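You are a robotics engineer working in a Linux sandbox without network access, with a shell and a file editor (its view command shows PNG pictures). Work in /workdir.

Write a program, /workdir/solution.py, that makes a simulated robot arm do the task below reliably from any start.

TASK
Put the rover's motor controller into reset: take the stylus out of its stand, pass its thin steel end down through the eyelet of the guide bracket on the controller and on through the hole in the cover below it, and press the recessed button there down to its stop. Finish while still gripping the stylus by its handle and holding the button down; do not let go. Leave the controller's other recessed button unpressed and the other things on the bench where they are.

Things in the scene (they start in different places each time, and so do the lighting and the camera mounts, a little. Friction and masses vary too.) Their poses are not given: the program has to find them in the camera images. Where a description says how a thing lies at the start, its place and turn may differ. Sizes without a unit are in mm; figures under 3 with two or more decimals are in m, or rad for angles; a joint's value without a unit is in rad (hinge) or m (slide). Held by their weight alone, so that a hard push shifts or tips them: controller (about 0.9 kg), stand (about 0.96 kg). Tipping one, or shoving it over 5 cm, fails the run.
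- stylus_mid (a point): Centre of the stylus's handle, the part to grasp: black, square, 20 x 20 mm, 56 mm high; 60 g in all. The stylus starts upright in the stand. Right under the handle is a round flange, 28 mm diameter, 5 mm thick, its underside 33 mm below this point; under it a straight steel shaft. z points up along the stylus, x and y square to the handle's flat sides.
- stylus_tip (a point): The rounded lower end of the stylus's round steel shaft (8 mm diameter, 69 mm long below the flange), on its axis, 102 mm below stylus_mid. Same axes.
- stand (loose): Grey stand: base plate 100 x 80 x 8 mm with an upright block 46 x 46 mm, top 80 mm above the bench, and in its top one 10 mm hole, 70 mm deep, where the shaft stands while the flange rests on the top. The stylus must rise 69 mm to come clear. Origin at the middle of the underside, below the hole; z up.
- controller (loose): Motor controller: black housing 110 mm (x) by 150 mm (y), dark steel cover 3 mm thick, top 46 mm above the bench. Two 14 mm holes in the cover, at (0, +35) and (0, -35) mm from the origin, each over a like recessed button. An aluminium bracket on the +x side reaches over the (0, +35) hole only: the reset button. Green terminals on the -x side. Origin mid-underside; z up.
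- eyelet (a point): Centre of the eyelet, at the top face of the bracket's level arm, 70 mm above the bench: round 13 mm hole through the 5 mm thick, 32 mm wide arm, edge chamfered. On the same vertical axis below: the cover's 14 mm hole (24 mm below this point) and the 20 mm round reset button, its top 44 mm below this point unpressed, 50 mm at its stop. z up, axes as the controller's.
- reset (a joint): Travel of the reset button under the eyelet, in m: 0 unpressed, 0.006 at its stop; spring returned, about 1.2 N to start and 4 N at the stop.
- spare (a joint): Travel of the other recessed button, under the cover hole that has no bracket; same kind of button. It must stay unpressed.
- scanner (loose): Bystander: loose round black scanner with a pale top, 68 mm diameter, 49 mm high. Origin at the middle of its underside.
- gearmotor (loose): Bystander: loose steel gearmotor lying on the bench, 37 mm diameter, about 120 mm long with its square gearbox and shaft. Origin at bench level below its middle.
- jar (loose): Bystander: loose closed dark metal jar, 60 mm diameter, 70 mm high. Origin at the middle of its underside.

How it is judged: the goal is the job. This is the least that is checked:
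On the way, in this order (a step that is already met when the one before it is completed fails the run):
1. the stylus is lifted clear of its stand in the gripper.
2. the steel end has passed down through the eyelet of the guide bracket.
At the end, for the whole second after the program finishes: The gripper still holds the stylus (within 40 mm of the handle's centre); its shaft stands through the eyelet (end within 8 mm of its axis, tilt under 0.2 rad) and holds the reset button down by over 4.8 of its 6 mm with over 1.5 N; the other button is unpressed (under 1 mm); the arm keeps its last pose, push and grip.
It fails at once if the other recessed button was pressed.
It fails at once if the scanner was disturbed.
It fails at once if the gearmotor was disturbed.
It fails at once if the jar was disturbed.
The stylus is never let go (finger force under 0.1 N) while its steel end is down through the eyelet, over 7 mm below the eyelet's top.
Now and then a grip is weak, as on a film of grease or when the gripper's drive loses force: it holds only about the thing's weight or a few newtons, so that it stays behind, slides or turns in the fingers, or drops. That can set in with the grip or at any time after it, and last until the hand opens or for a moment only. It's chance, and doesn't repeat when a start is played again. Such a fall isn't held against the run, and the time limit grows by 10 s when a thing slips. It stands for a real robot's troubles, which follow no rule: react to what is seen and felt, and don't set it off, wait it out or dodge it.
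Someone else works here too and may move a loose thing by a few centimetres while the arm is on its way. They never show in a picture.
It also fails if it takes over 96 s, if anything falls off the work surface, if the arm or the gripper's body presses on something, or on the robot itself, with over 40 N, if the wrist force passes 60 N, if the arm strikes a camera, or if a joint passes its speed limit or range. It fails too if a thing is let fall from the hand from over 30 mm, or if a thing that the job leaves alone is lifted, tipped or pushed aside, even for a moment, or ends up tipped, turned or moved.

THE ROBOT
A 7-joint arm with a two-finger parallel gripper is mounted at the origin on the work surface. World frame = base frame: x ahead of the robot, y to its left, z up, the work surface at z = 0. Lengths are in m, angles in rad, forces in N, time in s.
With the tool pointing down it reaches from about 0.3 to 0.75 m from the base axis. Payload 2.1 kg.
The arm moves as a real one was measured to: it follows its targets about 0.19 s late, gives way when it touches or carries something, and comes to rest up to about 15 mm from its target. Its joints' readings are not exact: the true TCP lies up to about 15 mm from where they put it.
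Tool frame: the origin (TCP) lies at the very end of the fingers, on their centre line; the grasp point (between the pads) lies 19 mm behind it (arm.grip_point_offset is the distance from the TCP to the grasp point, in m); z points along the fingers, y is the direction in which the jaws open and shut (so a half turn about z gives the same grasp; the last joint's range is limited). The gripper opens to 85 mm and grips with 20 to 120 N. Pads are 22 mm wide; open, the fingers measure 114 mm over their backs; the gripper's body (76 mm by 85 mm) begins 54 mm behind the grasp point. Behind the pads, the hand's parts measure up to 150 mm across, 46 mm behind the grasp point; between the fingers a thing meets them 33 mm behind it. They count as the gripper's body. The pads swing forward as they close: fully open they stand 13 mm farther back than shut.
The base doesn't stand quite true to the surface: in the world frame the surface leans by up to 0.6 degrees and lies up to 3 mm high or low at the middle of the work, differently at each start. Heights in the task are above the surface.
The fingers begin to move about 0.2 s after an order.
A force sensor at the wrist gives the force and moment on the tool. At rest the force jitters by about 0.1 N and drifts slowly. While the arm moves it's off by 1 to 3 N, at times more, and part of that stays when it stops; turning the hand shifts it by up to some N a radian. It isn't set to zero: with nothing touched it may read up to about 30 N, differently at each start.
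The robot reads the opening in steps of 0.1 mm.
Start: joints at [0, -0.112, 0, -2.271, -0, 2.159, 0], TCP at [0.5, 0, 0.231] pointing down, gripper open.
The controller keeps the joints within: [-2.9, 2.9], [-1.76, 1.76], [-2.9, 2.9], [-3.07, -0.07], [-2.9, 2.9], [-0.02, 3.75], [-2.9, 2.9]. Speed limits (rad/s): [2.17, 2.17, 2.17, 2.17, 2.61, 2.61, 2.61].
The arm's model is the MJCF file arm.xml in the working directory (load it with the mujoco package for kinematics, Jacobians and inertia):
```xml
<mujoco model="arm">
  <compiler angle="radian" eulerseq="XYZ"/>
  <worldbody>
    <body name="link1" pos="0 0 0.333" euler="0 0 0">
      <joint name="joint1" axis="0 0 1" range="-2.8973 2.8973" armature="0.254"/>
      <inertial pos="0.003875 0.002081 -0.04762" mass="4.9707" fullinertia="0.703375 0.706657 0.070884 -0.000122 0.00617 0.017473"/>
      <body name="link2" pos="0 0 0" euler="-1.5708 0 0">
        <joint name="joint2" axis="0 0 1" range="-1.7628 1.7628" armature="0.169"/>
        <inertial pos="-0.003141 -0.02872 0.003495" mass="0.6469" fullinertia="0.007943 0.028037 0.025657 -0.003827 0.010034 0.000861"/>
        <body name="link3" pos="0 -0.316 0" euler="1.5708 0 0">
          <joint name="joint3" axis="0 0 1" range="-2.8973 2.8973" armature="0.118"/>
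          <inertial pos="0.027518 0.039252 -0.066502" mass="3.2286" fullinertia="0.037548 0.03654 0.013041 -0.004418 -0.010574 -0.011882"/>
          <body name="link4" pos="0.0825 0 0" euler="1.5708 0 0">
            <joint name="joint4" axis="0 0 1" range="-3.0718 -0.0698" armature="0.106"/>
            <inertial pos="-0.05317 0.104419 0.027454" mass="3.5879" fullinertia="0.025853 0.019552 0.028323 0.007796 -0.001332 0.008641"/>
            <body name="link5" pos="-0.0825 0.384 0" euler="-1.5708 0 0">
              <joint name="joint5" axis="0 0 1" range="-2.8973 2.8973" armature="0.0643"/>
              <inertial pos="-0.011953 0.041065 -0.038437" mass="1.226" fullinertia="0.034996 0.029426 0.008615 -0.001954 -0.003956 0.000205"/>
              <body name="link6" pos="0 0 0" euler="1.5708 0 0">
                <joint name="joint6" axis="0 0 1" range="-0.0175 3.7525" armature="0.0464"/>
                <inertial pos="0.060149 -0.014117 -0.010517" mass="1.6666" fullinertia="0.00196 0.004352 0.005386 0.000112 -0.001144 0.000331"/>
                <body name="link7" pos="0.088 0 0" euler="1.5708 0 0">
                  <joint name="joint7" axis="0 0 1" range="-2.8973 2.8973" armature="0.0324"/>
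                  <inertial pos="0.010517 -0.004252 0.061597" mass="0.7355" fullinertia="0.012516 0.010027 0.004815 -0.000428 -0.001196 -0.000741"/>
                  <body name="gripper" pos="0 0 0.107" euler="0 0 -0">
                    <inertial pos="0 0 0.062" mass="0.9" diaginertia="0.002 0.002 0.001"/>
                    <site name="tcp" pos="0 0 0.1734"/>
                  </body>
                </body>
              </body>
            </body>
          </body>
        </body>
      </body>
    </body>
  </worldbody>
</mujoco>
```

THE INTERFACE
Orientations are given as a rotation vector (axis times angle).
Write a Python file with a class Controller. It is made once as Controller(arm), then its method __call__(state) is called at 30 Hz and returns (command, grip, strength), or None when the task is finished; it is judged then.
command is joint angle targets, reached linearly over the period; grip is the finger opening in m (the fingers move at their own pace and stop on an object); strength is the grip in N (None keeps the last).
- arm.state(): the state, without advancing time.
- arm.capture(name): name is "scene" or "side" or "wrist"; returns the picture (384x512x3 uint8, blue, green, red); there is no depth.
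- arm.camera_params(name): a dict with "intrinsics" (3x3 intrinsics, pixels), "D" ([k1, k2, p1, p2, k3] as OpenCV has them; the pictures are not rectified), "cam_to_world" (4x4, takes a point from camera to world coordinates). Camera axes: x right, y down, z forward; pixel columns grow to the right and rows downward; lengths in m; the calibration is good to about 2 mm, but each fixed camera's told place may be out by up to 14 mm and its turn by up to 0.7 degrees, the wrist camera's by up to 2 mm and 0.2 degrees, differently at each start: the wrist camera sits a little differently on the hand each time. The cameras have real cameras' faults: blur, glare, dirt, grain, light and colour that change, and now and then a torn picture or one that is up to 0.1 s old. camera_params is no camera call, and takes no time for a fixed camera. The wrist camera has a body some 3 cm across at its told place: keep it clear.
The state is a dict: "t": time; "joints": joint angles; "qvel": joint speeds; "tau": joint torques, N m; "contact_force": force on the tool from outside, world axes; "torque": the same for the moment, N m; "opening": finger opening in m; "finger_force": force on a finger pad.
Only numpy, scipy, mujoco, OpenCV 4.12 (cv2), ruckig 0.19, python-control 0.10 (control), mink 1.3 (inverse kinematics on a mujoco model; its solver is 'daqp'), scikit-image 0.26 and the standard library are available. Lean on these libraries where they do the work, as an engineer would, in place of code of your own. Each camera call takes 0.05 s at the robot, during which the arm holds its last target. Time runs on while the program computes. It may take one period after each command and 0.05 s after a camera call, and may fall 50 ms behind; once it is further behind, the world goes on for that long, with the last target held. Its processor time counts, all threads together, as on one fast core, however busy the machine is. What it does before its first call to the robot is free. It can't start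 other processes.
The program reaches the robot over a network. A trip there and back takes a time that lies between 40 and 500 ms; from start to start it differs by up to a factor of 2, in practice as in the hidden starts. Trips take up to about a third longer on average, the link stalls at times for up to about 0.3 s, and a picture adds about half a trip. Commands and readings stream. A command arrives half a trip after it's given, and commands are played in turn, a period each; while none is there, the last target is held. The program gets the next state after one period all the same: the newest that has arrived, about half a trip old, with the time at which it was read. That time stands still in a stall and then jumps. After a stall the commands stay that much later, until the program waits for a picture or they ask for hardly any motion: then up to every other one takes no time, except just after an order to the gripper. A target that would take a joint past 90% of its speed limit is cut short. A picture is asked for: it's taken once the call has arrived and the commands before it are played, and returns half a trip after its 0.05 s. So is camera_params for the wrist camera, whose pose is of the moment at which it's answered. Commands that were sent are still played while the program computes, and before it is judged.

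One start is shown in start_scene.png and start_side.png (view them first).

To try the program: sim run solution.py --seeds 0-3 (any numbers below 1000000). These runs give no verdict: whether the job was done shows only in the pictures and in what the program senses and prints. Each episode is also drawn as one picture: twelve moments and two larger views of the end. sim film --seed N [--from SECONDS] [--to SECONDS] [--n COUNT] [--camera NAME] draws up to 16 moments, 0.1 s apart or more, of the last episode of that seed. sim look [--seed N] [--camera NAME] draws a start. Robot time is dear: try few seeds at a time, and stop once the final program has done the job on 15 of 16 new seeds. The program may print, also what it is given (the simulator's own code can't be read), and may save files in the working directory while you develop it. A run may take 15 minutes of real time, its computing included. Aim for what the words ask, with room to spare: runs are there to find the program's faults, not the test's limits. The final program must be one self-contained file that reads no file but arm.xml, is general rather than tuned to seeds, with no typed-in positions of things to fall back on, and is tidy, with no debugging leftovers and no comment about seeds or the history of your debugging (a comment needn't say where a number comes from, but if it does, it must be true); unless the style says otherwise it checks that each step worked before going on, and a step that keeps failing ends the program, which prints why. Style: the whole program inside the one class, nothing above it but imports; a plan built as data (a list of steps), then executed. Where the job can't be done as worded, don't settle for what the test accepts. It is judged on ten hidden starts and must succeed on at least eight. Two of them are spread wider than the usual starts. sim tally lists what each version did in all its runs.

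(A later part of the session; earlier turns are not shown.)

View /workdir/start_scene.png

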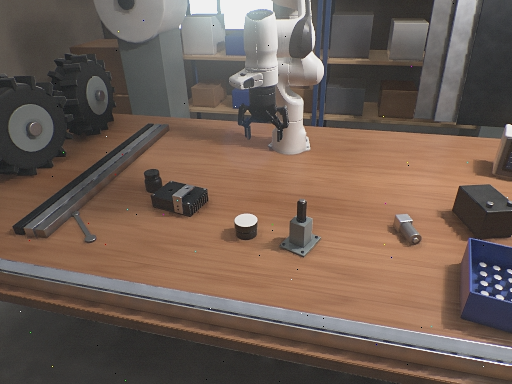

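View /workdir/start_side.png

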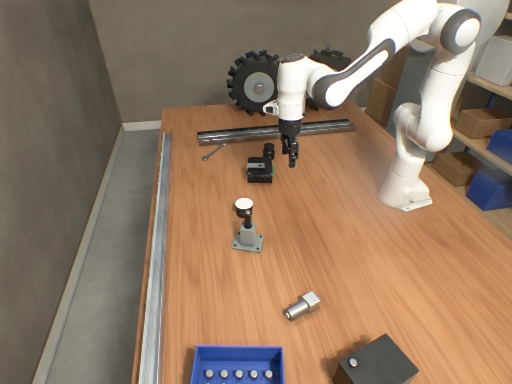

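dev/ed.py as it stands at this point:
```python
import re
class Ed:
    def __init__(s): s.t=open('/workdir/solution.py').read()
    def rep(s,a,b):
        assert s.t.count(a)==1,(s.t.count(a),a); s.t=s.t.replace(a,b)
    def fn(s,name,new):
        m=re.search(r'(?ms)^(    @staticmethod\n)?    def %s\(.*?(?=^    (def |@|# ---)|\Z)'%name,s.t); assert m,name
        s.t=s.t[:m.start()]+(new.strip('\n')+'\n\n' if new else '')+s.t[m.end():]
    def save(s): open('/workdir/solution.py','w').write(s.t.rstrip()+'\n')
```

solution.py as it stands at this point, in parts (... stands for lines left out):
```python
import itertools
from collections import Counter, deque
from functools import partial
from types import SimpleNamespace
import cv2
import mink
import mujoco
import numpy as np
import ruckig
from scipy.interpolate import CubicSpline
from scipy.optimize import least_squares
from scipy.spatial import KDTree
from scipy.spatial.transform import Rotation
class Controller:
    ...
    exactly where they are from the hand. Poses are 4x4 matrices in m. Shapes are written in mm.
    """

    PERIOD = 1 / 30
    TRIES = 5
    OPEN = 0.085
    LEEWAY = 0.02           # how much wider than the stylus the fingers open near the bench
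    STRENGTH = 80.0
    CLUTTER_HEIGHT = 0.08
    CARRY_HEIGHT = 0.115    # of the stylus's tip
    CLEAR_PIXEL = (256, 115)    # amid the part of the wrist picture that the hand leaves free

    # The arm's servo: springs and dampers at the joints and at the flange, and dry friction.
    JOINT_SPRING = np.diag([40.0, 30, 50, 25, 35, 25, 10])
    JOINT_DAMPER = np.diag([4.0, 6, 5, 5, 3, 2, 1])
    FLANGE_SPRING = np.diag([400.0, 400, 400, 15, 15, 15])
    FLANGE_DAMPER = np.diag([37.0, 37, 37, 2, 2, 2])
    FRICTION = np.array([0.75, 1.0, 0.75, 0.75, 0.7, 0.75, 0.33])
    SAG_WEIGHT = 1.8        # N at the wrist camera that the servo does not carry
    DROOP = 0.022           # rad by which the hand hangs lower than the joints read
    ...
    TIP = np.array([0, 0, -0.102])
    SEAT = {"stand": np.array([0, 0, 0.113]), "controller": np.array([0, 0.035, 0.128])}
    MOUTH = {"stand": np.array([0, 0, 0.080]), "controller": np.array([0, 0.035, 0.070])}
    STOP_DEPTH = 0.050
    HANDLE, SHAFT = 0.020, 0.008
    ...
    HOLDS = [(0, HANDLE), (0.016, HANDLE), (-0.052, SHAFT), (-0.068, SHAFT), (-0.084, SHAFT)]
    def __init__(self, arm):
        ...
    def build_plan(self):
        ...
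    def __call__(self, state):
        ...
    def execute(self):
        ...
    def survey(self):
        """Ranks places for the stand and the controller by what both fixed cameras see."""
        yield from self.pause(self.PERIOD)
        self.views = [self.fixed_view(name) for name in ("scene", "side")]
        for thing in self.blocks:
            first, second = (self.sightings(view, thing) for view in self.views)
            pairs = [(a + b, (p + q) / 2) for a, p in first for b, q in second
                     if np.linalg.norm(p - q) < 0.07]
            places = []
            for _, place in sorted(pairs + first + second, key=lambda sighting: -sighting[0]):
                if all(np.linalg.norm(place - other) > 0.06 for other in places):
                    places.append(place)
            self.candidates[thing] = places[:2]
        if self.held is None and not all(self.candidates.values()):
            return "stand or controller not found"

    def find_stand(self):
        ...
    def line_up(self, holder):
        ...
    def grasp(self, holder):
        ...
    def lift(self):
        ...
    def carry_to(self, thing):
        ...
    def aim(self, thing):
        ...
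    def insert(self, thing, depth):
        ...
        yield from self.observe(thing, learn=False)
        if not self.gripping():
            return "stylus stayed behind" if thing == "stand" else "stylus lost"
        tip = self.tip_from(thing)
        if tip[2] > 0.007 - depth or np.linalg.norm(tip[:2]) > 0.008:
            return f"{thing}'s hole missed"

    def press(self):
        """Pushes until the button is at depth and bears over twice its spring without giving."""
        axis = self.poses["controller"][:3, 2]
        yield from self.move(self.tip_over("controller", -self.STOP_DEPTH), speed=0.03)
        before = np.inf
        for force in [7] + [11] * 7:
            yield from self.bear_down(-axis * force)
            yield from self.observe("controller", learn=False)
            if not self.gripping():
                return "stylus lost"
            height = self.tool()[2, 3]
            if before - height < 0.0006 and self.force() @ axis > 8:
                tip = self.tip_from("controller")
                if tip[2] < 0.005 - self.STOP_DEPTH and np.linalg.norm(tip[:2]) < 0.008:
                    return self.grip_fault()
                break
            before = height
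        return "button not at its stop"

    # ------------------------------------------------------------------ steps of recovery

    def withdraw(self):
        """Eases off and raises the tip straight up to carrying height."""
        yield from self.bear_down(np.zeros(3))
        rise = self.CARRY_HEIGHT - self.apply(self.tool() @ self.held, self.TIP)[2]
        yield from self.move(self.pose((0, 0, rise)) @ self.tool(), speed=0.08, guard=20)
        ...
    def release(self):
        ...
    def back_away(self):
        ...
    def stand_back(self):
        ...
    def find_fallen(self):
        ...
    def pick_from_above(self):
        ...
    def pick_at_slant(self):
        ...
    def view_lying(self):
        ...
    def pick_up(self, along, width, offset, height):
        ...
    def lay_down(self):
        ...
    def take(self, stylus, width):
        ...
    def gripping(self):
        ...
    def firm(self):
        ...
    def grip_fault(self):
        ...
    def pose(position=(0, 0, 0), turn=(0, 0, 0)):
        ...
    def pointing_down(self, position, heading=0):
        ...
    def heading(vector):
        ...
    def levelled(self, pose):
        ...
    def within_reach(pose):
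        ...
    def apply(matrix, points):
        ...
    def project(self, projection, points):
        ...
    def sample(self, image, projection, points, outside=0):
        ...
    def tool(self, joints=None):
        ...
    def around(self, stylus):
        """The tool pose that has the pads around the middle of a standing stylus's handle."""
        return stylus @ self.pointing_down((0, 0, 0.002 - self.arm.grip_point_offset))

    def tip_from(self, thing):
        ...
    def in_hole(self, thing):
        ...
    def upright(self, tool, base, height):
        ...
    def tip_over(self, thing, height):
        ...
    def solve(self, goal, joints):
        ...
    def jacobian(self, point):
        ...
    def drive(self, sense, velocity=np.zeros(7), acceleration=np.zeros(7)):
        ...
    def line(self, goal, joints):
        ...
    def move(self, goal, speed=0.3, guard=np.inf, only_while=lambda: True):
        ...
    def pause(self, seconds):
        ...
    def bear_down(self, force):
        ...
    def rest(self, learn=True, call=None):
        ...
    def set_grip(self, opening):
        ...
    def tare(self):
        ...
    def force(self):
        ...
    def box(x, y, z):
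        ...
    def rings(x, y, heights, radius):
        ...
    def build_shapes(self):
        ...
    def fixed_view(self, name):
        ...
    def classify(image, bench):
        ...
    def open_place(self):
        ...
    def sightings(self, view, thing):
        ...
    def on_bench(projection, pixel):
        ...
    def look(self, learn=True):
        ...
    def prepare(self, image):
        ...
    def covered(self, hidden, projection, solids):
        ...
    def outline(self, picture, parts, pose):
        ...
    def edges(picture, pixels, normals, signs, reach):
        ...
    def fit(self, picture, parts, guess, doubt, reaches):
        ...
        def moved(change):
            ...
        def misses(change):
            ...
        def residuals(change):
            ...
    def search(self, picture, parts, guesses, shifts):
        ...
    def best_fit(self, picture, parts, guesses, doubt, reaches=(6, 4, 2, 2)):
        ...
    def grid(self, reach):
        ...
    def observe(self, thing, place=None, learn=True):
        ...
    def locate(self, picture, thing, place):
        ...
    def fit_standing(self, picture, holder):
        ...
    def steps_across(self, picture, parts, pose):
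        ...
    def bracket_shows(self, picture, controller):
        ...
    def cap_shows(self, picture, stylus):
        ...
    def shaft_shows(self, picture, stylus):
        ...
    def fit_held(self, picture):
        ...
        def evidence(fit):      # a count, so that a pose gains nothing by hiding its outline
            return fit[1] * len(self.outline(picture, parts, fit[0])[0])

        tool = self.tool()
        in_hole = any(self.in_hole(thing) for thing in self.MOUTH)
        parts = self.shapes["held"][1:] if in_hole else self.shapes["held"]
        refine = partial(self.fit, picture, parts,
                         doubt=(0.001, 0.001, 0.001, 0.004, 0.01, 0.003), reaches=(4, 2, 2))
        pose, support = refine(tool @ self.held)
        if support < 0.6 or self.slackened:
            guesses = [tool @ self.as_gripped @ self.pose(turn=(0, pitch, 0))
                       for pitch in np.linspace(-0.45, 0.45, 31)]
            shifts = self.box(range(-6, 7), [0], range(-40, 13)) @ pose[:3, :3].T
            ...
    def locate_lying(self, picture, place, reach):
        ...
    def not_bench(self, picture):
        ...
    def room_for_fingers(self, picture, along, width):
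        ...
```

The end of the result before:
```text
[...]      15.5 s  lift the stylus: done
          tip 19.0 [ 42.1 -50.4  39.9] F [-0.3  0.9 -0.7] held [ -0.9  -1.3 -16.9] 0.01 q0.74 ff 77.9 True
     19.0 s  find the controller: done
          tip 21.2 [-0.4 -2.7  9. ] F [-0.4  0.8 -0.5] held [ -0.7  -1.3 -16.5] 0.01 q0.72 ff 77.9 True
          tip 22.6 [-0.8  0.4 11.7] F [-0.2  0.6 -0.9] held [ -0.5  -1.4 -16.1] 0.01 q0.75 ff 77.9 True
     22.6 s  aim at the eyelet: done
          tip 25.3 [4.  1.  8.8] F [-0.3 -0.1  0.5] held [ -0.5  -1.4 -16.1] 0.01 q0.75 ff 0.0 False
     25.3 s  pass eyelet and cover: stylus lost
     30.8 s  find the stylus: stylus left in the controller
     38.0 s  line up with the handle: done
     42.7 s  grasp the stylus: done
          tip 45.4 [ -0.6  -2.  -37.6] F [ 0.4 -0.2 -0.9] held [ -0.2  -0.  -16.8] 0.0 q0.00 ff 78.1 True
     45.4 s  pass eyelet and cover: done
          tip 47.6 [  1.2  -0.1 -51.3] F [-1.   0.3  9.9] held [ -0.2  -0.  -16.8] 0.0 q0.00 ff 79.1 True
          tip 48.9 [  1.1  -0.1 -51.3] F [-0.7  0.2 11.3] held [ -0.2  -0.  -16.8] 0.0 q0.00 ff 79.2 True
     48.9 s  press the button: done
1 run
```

```bash
cd /workdir/dev; python - <<'E'
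from ed import Ed
e=Ed()
e.rep("0.002 - self.arm.grip_point_offset","-self.arm.grip_point_offset")
e.rep("CARRY_HEIGHT = 0.115","CARRY_HEIGHT = 0.125")
e.rep('''places[:2]
        if self.held is None and not all''','''places[:2] or self.candidates.get(thing)
        if not all''')
e.rep("range(-40, 13)","range(-42, 15)")
e.fn('press','''
    def press(self):
        """Pushes until the button is at depth and bears over twice its spring without giving."""
        axis = self.poses["controller"][:3, 2]
        yield from self.move(self.tip_over("controller", -self.STOP_DEPTH), speed=0.03)
        before = np.inf
        for force in [self.PRESS_FORCE - 4] + [self.PRESS_FORCE] * 7:
            yield from self.bear_down(-axis * force)
            yield from self.observe("controller", learn=False)
            if not self.gripping():
                return "stylus lost"
            height, felt = self.tool()[2, 3], self.force() @ axis
            if before - height < 0.0006 and felt > 9:
                tip = self.tip_from("controller")
                if tip[2] > 0.005 - self.STOP_DEPTH or np.linalg.norm(tip[:2]) > 0.008:
                    break
                print(f"         tip {-1000 * tip[2]:.0f} mm below the eyelet, {felt:.0f} N on it")
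                return self.grip_fault()
            before = height
        return "button not at its stop"
''')
e.rep("    STRENGTH = 80.0\n","    STRENGTH = 80.0\n    PRESS_FORCE = 13.0      # enough to keep the button down should the handle slide in the pads\n")
e.save()
E
cd ..; awk 'length>100{print FILENAME": "FNR}' solution.py; wc -l solution.py; python -m pyflakes solution.py; sed -n 1,300p solution.py
```

View /workdir/pics/film_24_17.png

```text
solution.py: 824
solution.py: 914
1027 solution.py
import itertools
from collections import Counter, deque
from functools import partial
from types import SimpleNamespace

import cv2
import mink
import mujoco
import numpy as np
import ruckig
from scipy.interpolate import CubicSpline
from scipy.optimize import least_squares
from scipy.spatial import KDTree
from scipy.spatial.transform import Rotation


class Controller:
    """Takes the stylus from its stand and holds the reset button down with it.

    The fixed cameras say roughly where things are; outlines fitted to wrist pictures say
    exactly where they are from the hand. Poses are 4x4 matrices in m. Shapes are written in mm.
    """

    PERIOD = 1 / 30
    TRIES = 5
    OPEN = 0.085
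    LEEWAY = 0.02           # how much wider than the stylus the fingers open near the bench
    STRENGTH = 80.0
    PRESS_FORCE = 13.0      # enough to keep the button down should the handle slide in the pads
    CLUTTER_HEIGHT = 0.08
    CARRY_HEIGHT = 0.125    # of the stylus's tip
    CLEAR_PIXEL = (256, 115)    # amid the part of the wrist picture that the hand leaves free

    # The arm's servo: springs and dampers at the joints and at the flange, and dry friction.
    JOINT_SPRING = np.diag([40.0, 30, 50, 25, 35, 25, 10])
    JOINT_DAMPER = np.diag([4.0, 6, 5, 5, 3, 2, 1])
    FLANGE_SPRING = np.diag([400.0, 400, 400, 15, 15, 15])
    FLANGE_DAMPER = np.diag([37.0, 37, 37, 2, 2, 2])
    FRICTION = np.array([0.75, 1.0, 0.75, 0.75, 0.7, 0.75, 0.33])
    SAG_WEIGHT = 1.8        # N at the wrist camera that the servo does not carry
    DROOP = 0.022           # rad by which the hand hangs lower than the joints read

    # Places in the things' own frames.
    TIP = np.array([0, 0, -0.102])
    SEAT = {"stand": np.array([0, 0, 0.113]), "controller": np.array([0, 0.035, 0.128])}
    MOUTH = {"stand": np.array([0, 0, 0.080]), "controller": np.array([0, 0.035, 0.070])}
    STOP_DEPTH = 0.050
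    HANDLE, SHAFT = 0.020, 0.008
    # Where a fallen stylus may be picked up, best first: (place along its axis, width there).
    HOLDS = [(0, HANDLE), (0.016, HANDLE), (-0.052, SHAFT), (-0.068, SHAFT), (-0.084, SHAFT)]

    def __init__(self, arm):
        cv2.setNumThreads(1)
        self.arm = arm
        self.model = mujoco.MjModel.from_xml_path("arm.xml")
        self.data = mujoco.MjData(self.model)
        self.configuration = mink.Configuration(self.model)
        self.limits = [mink.ConfigurationLimit(self.model, min_distance_from_limits=0.08)]
        self.blocks, self.shapes = self.build_shapes()

        self.state = self.command = self.reference = self.home = self.stiffness = None
        self.grip = self.OPEN
        self.width = self.HANDLE        # of what the fingers close on
        self.sense = np.zeros(7)        # the way each joint is being driven against its friction
        self.trim = np.zeros((2, 7))    # learnt friction error, backward and forward
        self.push = np.zeros(3)         # force the stylus's tip is to exert
        self.forces = deque(maxlen=4)
        self.force_zero = np.zeros(3)
        self.wrist = self.mount = None
        self.views = []                 # the fixed cameras' pictures
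        self.candidates = {}            # rough places from the fixed cameras, best first
        self.poses = {}                 # exact poses from the wrist camera
        self.seat = None                # the standing stylus's pose in its holder's frame
        self.held = None                # the stylus's pose in the tool frame
        self.held_support = 0.0         # how well that pose was seen
        self.as_gripped = None          # the same pose when the fingers closed
        self.slackened = False          # whether the pads' force has dropped since then
        self.last_held_at = None        # the joints when the stylus was last felt
        self.blocked_holds = set()

        self.plan, self.remedies = self.build_plan()
        self.execution = self.execute()

    def build_plan(self):
        """The plan, as a list of (name, action), and for each fault the steps that replace it."""
        survey = [("survey the bench", self.survey)]
        reach = [("find the stand", self.find_stand),
                 ("line up with the handle", partial(self.line_up, "stand"))]
        draw = [("grasp the stylus", partial(self.grasp, "stand")),
                ("lift the stylus", self.lift)]
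        approach = [("find the controller", partial(self.carry_to, "controller")),
                    ("aim at the eyelet", partial(self.aim, "controller"))]
        reset = [("pass eyelet and cover", partial(self.insert, "controller", 0.036)),
                 ("press the button", self.press)]
        use = approach + reset
        job = reach + draw + use

        survey_again = [("stand back", self.stand_back)] + survey
        release = [("open the fingers", self.release)]
        let_go = release + [("back away", self.back_away)]
        withdraw = [("withdraw", self.withdraw)]
        seat = [("seat the stylus", partial(self.insert, "stand", 0.067))]
        start_over = [("return to the stand", partial(self.carry_to, "stand")),
                      ("aim at the stand", partial(self.aim, "stand"))] + seat + let_go + job
        retrieve = [("pick it up from above", self.pick_from_above),
                    ("lay it in the open", self.lay_down),
                    *let_go,
                    ("pick it up at a slant", self.pick_at_slant)]
        retake = [("line up with the handle", partial(self.line_up, "controller")),
                  ("grasp the stylus", partial(self.grasp, "controller"))]
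        remedies = {
            "stand or controller not found": survey_again + job,
            "stylus left in the stand": let_go + job,
            "stylus stayed behind": release + draw + use,
            "grip weak over the stand": seat + release + draw + use,
            "stylus slid too far": withdraw + start_over,
            "stand's hole missed": withdraw + start_over,
            "stand out of sight": withdraw + survey_again + start_over,
            "controller's hole missed": withdraw + use,
            "controller out of sight": withdraw + survey_again + use,
            "button not at its stop": withdraw + use,
            "stylus lost": let_go + [("find the stylus", self.find_fallen)] + retrieve + use,
            "fingers blocked": let_go + retrieve + use,
            "stylus left in the controller": let_go + retake + reset,
        }
        return survey + job, remedies

    def __call__(self, state):
        self.state = state
        self.forces.append(state["contact_force"])
        if self.gripping():
            self.last_held_at = state["joints"]
            self.slackened |= not self.firm()
        try:
            next(self.execution)
        except StopIteration:
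            return None
        return self.command, self.grip, self.STRENGTH

    def execute(self):
        """Runs the plan. An action yields once a period and returns None, or its fault."""
        self.home = self.reference = np.array(self.state["joints"])
        self.wrist = self.arm.camera_params("wrist")
        self.mount = np.linalg.inv(self.tool()) @ self.wrist["cam_to_world"]
        steps, faults = deque(self.plan), Counter()
        while steps:
            name, action = steps.popleft()
            fault = yield from action()
            print(f"{self.state['t']:5.1f} s  {name}: {fault or 'done'}")
            if fault:
                faults[fault] += 1
                if fault not in self.remedies or faults[fault] >= self.TRIES:
                    print(f"Giving up at '{name}': {fault}, {faults[fault]} time(s).")
                    return
                steps = deque(self.remedies[fault])

    # ------------------------------------------------------------------ steps of the job

    def survey(self):
        """Ranks places for the stand and the controller by what both fixed cameras see."""
        yield from self.pause(self.PERIOD)
        self.views = [self.fixed_view(name) for name in ("scene", "side")]
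        for thing in self.blocks:
            first, second = (self.sightings(view, thing) for view in self.views)
            pairs = [(a + b, (p + q) / 2) for a, p in first for b, q in second
                     if np.linalg.norm(p - q) < 0.07]
            places = []
            for _, place in sorted(pairs + first + second, key=lambda sighting: -sighting[0]):
                if all(np.linalg.norm(place - other) > 0.06 for other in places):
                    places.append(place)
            self.candidates[thing] = places[:2] or self.candidates.get(thing)
        if not all(self.candidates.values()):
            return "stand or controller not found"

    def find_stand(self):
        for place in self.candidates["stand"]:
            yield from self.move(self.within_reach(self.pointing_down(place + (0.02, 0.01, 0.23))))
            if (yield from self.observe("stand", place)):
                return None
        return "stand or controller not found"

    def line_up(self, holder):
        """Measures the standing stylus and brings the hand over it, square to its handle."""
        middle = self.apply(self.poses[holder], self.SEAT[holder])
        yield from self.move(self.pointing_down(middle + (0, 0, 0.05)))
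        picture = yield from self.observe(holder)
        if picture is None:
            return f"stylus left in the {holder}"
        stylus = self.fit_standing(picture, holder)
        if self.last_held_at is not None and not self.cap_shows(picture, stylus):
            return "stylus lost"
        self.seat = np.linalg.inv(self.poses[holder]) @ stylus
        yield from self.move(self.around(stylus @ self.pose((0, 0, 0.055))))
        yield from self.rest()

    def grasp(self, holder):
        """Comes down around the handle, corrects by what it sees there, and grips."""
        fault = f"stylus left in the {holder}"
        stylus = self.poses[holder] @ self.seat
        self.tare()
        for _ in range(3):
            if not (yield from self.move(self.around(stylus), speed=0.06, guard=8)):
                return fault
            if not (yield from self.observe(holder)):
                return fault
            stylus = self.poses[holder] @ self.seat
            error = np.linalg.norm((self.around(stylus) - self.tool())[:3, 3])
            if not 0.002 < error < 0.015:
                break
        if error > 0.004 or not (yield from self.take(stylus, self.HANDLE)):
            return fault

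    def lift(self):
        """Draws the stylus out of the stand and checks that it came along without sliding."""
        rise = self.pose(self.poses["stand"][:3, 2] * 0.095)
        if self.firm():
            yield from self.move(rise @ self.tool(), speed=0.08, guard=15, only_while=self.firm)
        yield from self.observe("stand", learn=False)
        if not self.gripping():
            return "stylus stayed behind"
        slide = np.linalg.norm((self.held - self.as_gripped)[:3, 3])
        if slide > 0.008 or self.tip_from("stand")[2] < 0.01 or not self.firm():
            return "grip weak over the stand"

    def carry_to(self, thing):
        """Carries the stylus upright, over everything else, to where the thing is in view."""
        for place in self.candidates[thing]:
            goal = self.tool(self.reference)
            swing = self.heading(place) - self.heading(goal[:, 3])
            goal = self.upright(self.pose(turn=(0, 0, swing)) @ goal,
                                self.pose(place), self.CARRY_HEIGHT)
            projection = self.wrist["intrinsics"] @ np.linalg.inv(goal @ self.mount)[:3]
            goal[:3, 3] += place - self.on_bench(projection, self.CLEAR_PIXEL)
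            yield from self.move(self.within_reach(goal))
            picture = yield from self.observe(thing, place)
            if picture or self.grip_fault():
                return self.grip_fault()
        return f"{thing} out of sight"

    def aim(self, thing):
        """Brings the tip to just over the hole, with both seen in the same picture."""
        for tolerance in (0.001, 0.001, 0.0013, 0.0016, 0.002, 0.0025):
            yield from self.move(self.tip_over(thing, 0.012))
            picture = yield from self.observe(thing)
            if self.grip_fault() or picture is None:
                return self.grip_fault() or f"{thing} out of sight"
            if np.linalg.norm(self.tip_from(thing)[:2]) < tolerance:
                self.tare()
                return None
        return f"{thing}'s hole missed"

    def insert(self, thing, depth):
        """Lowers the tip down the hole and checks that it got to the depth."""
        yield from self.move(self.tip_over(thing, -depth), speed=0.035, guard=7,
                             only_while=self.gripping)
        yield from self.observe(thing, learn=False)
        if not self.gripping():
            return "stylus stayed behind" if thing == "stand" else "stylus lost"
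        tip = self.tip_from(thing)
        if tip[2] > 0.007 - depth or np.linalg.norm(tip[:2]) > 0.008:
            return f"{thing}'s hole missed"

    def press(self):
        """Pushes until the button is at depth and bears over twice its spring without giving."""
        axis = self.poses["controller"][:3, 2]
        yield from self.move(self.tip_over("controller", -self.STOP_DEPTH), speed=0.03)
        before = np.inf
        for force in [self.PRESS_FORCE - 4] + [self.PRESS_FORCE] * 7:
            yield from self.bear_down(-axis * force)
            yield from self.observe("controller", learn=False)
            if not self.gripping():
                return "stylus lost"
            height, felt = self.tool()[2, 3], self.force() @ axis
            if before - height < 0.0006 and felt > 9:
                tip = self.tip_from("controller")
                if tip[2] > 0.005 - self.STOP_DEPTH or np.linalg.norm(tip[:2]) > 0.008:
                    break
                print(f"         tip {-1000 * tip[2]:.0f} mm below the eyelet, {felt:.0f} N on it")
                return self.grip_fault()
            before = height
        return "button not at its stop"

    # ------------------------------------------------------------------ steps of recovery

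    def withdraw(self):
        """Eases off and raises the tip straight up to carrying height."""
        yield from self.bear_down(np.zeros(3))
        rise = self.CARRY_HEIGHT - self.apply(self.tool() @ self.held, self.TIP)[2]
        yield from self.move(self.pose((0, 0, rise)) @ self.tool(), speed=0.08, guard=20)
        yield from self.rest()
        if not self.gripping():
            return "stylus lost"
        if self.apply(self.tool() @ self.held, self.TIP)[2] < self.CARRY_HEIGHT - 0.02:
            return "stylus stuck"

    def release(self):
        """Opens the fingers, only a little if they are down among other things."""
        self.held, self.push = None, np.zeros(3)
        low = self.tool()[2, 3] < self.CLUTTER_HEIGHT
        yield from self.set_grip(self.width + self.LEEWAY if low else self.OPEN)
```

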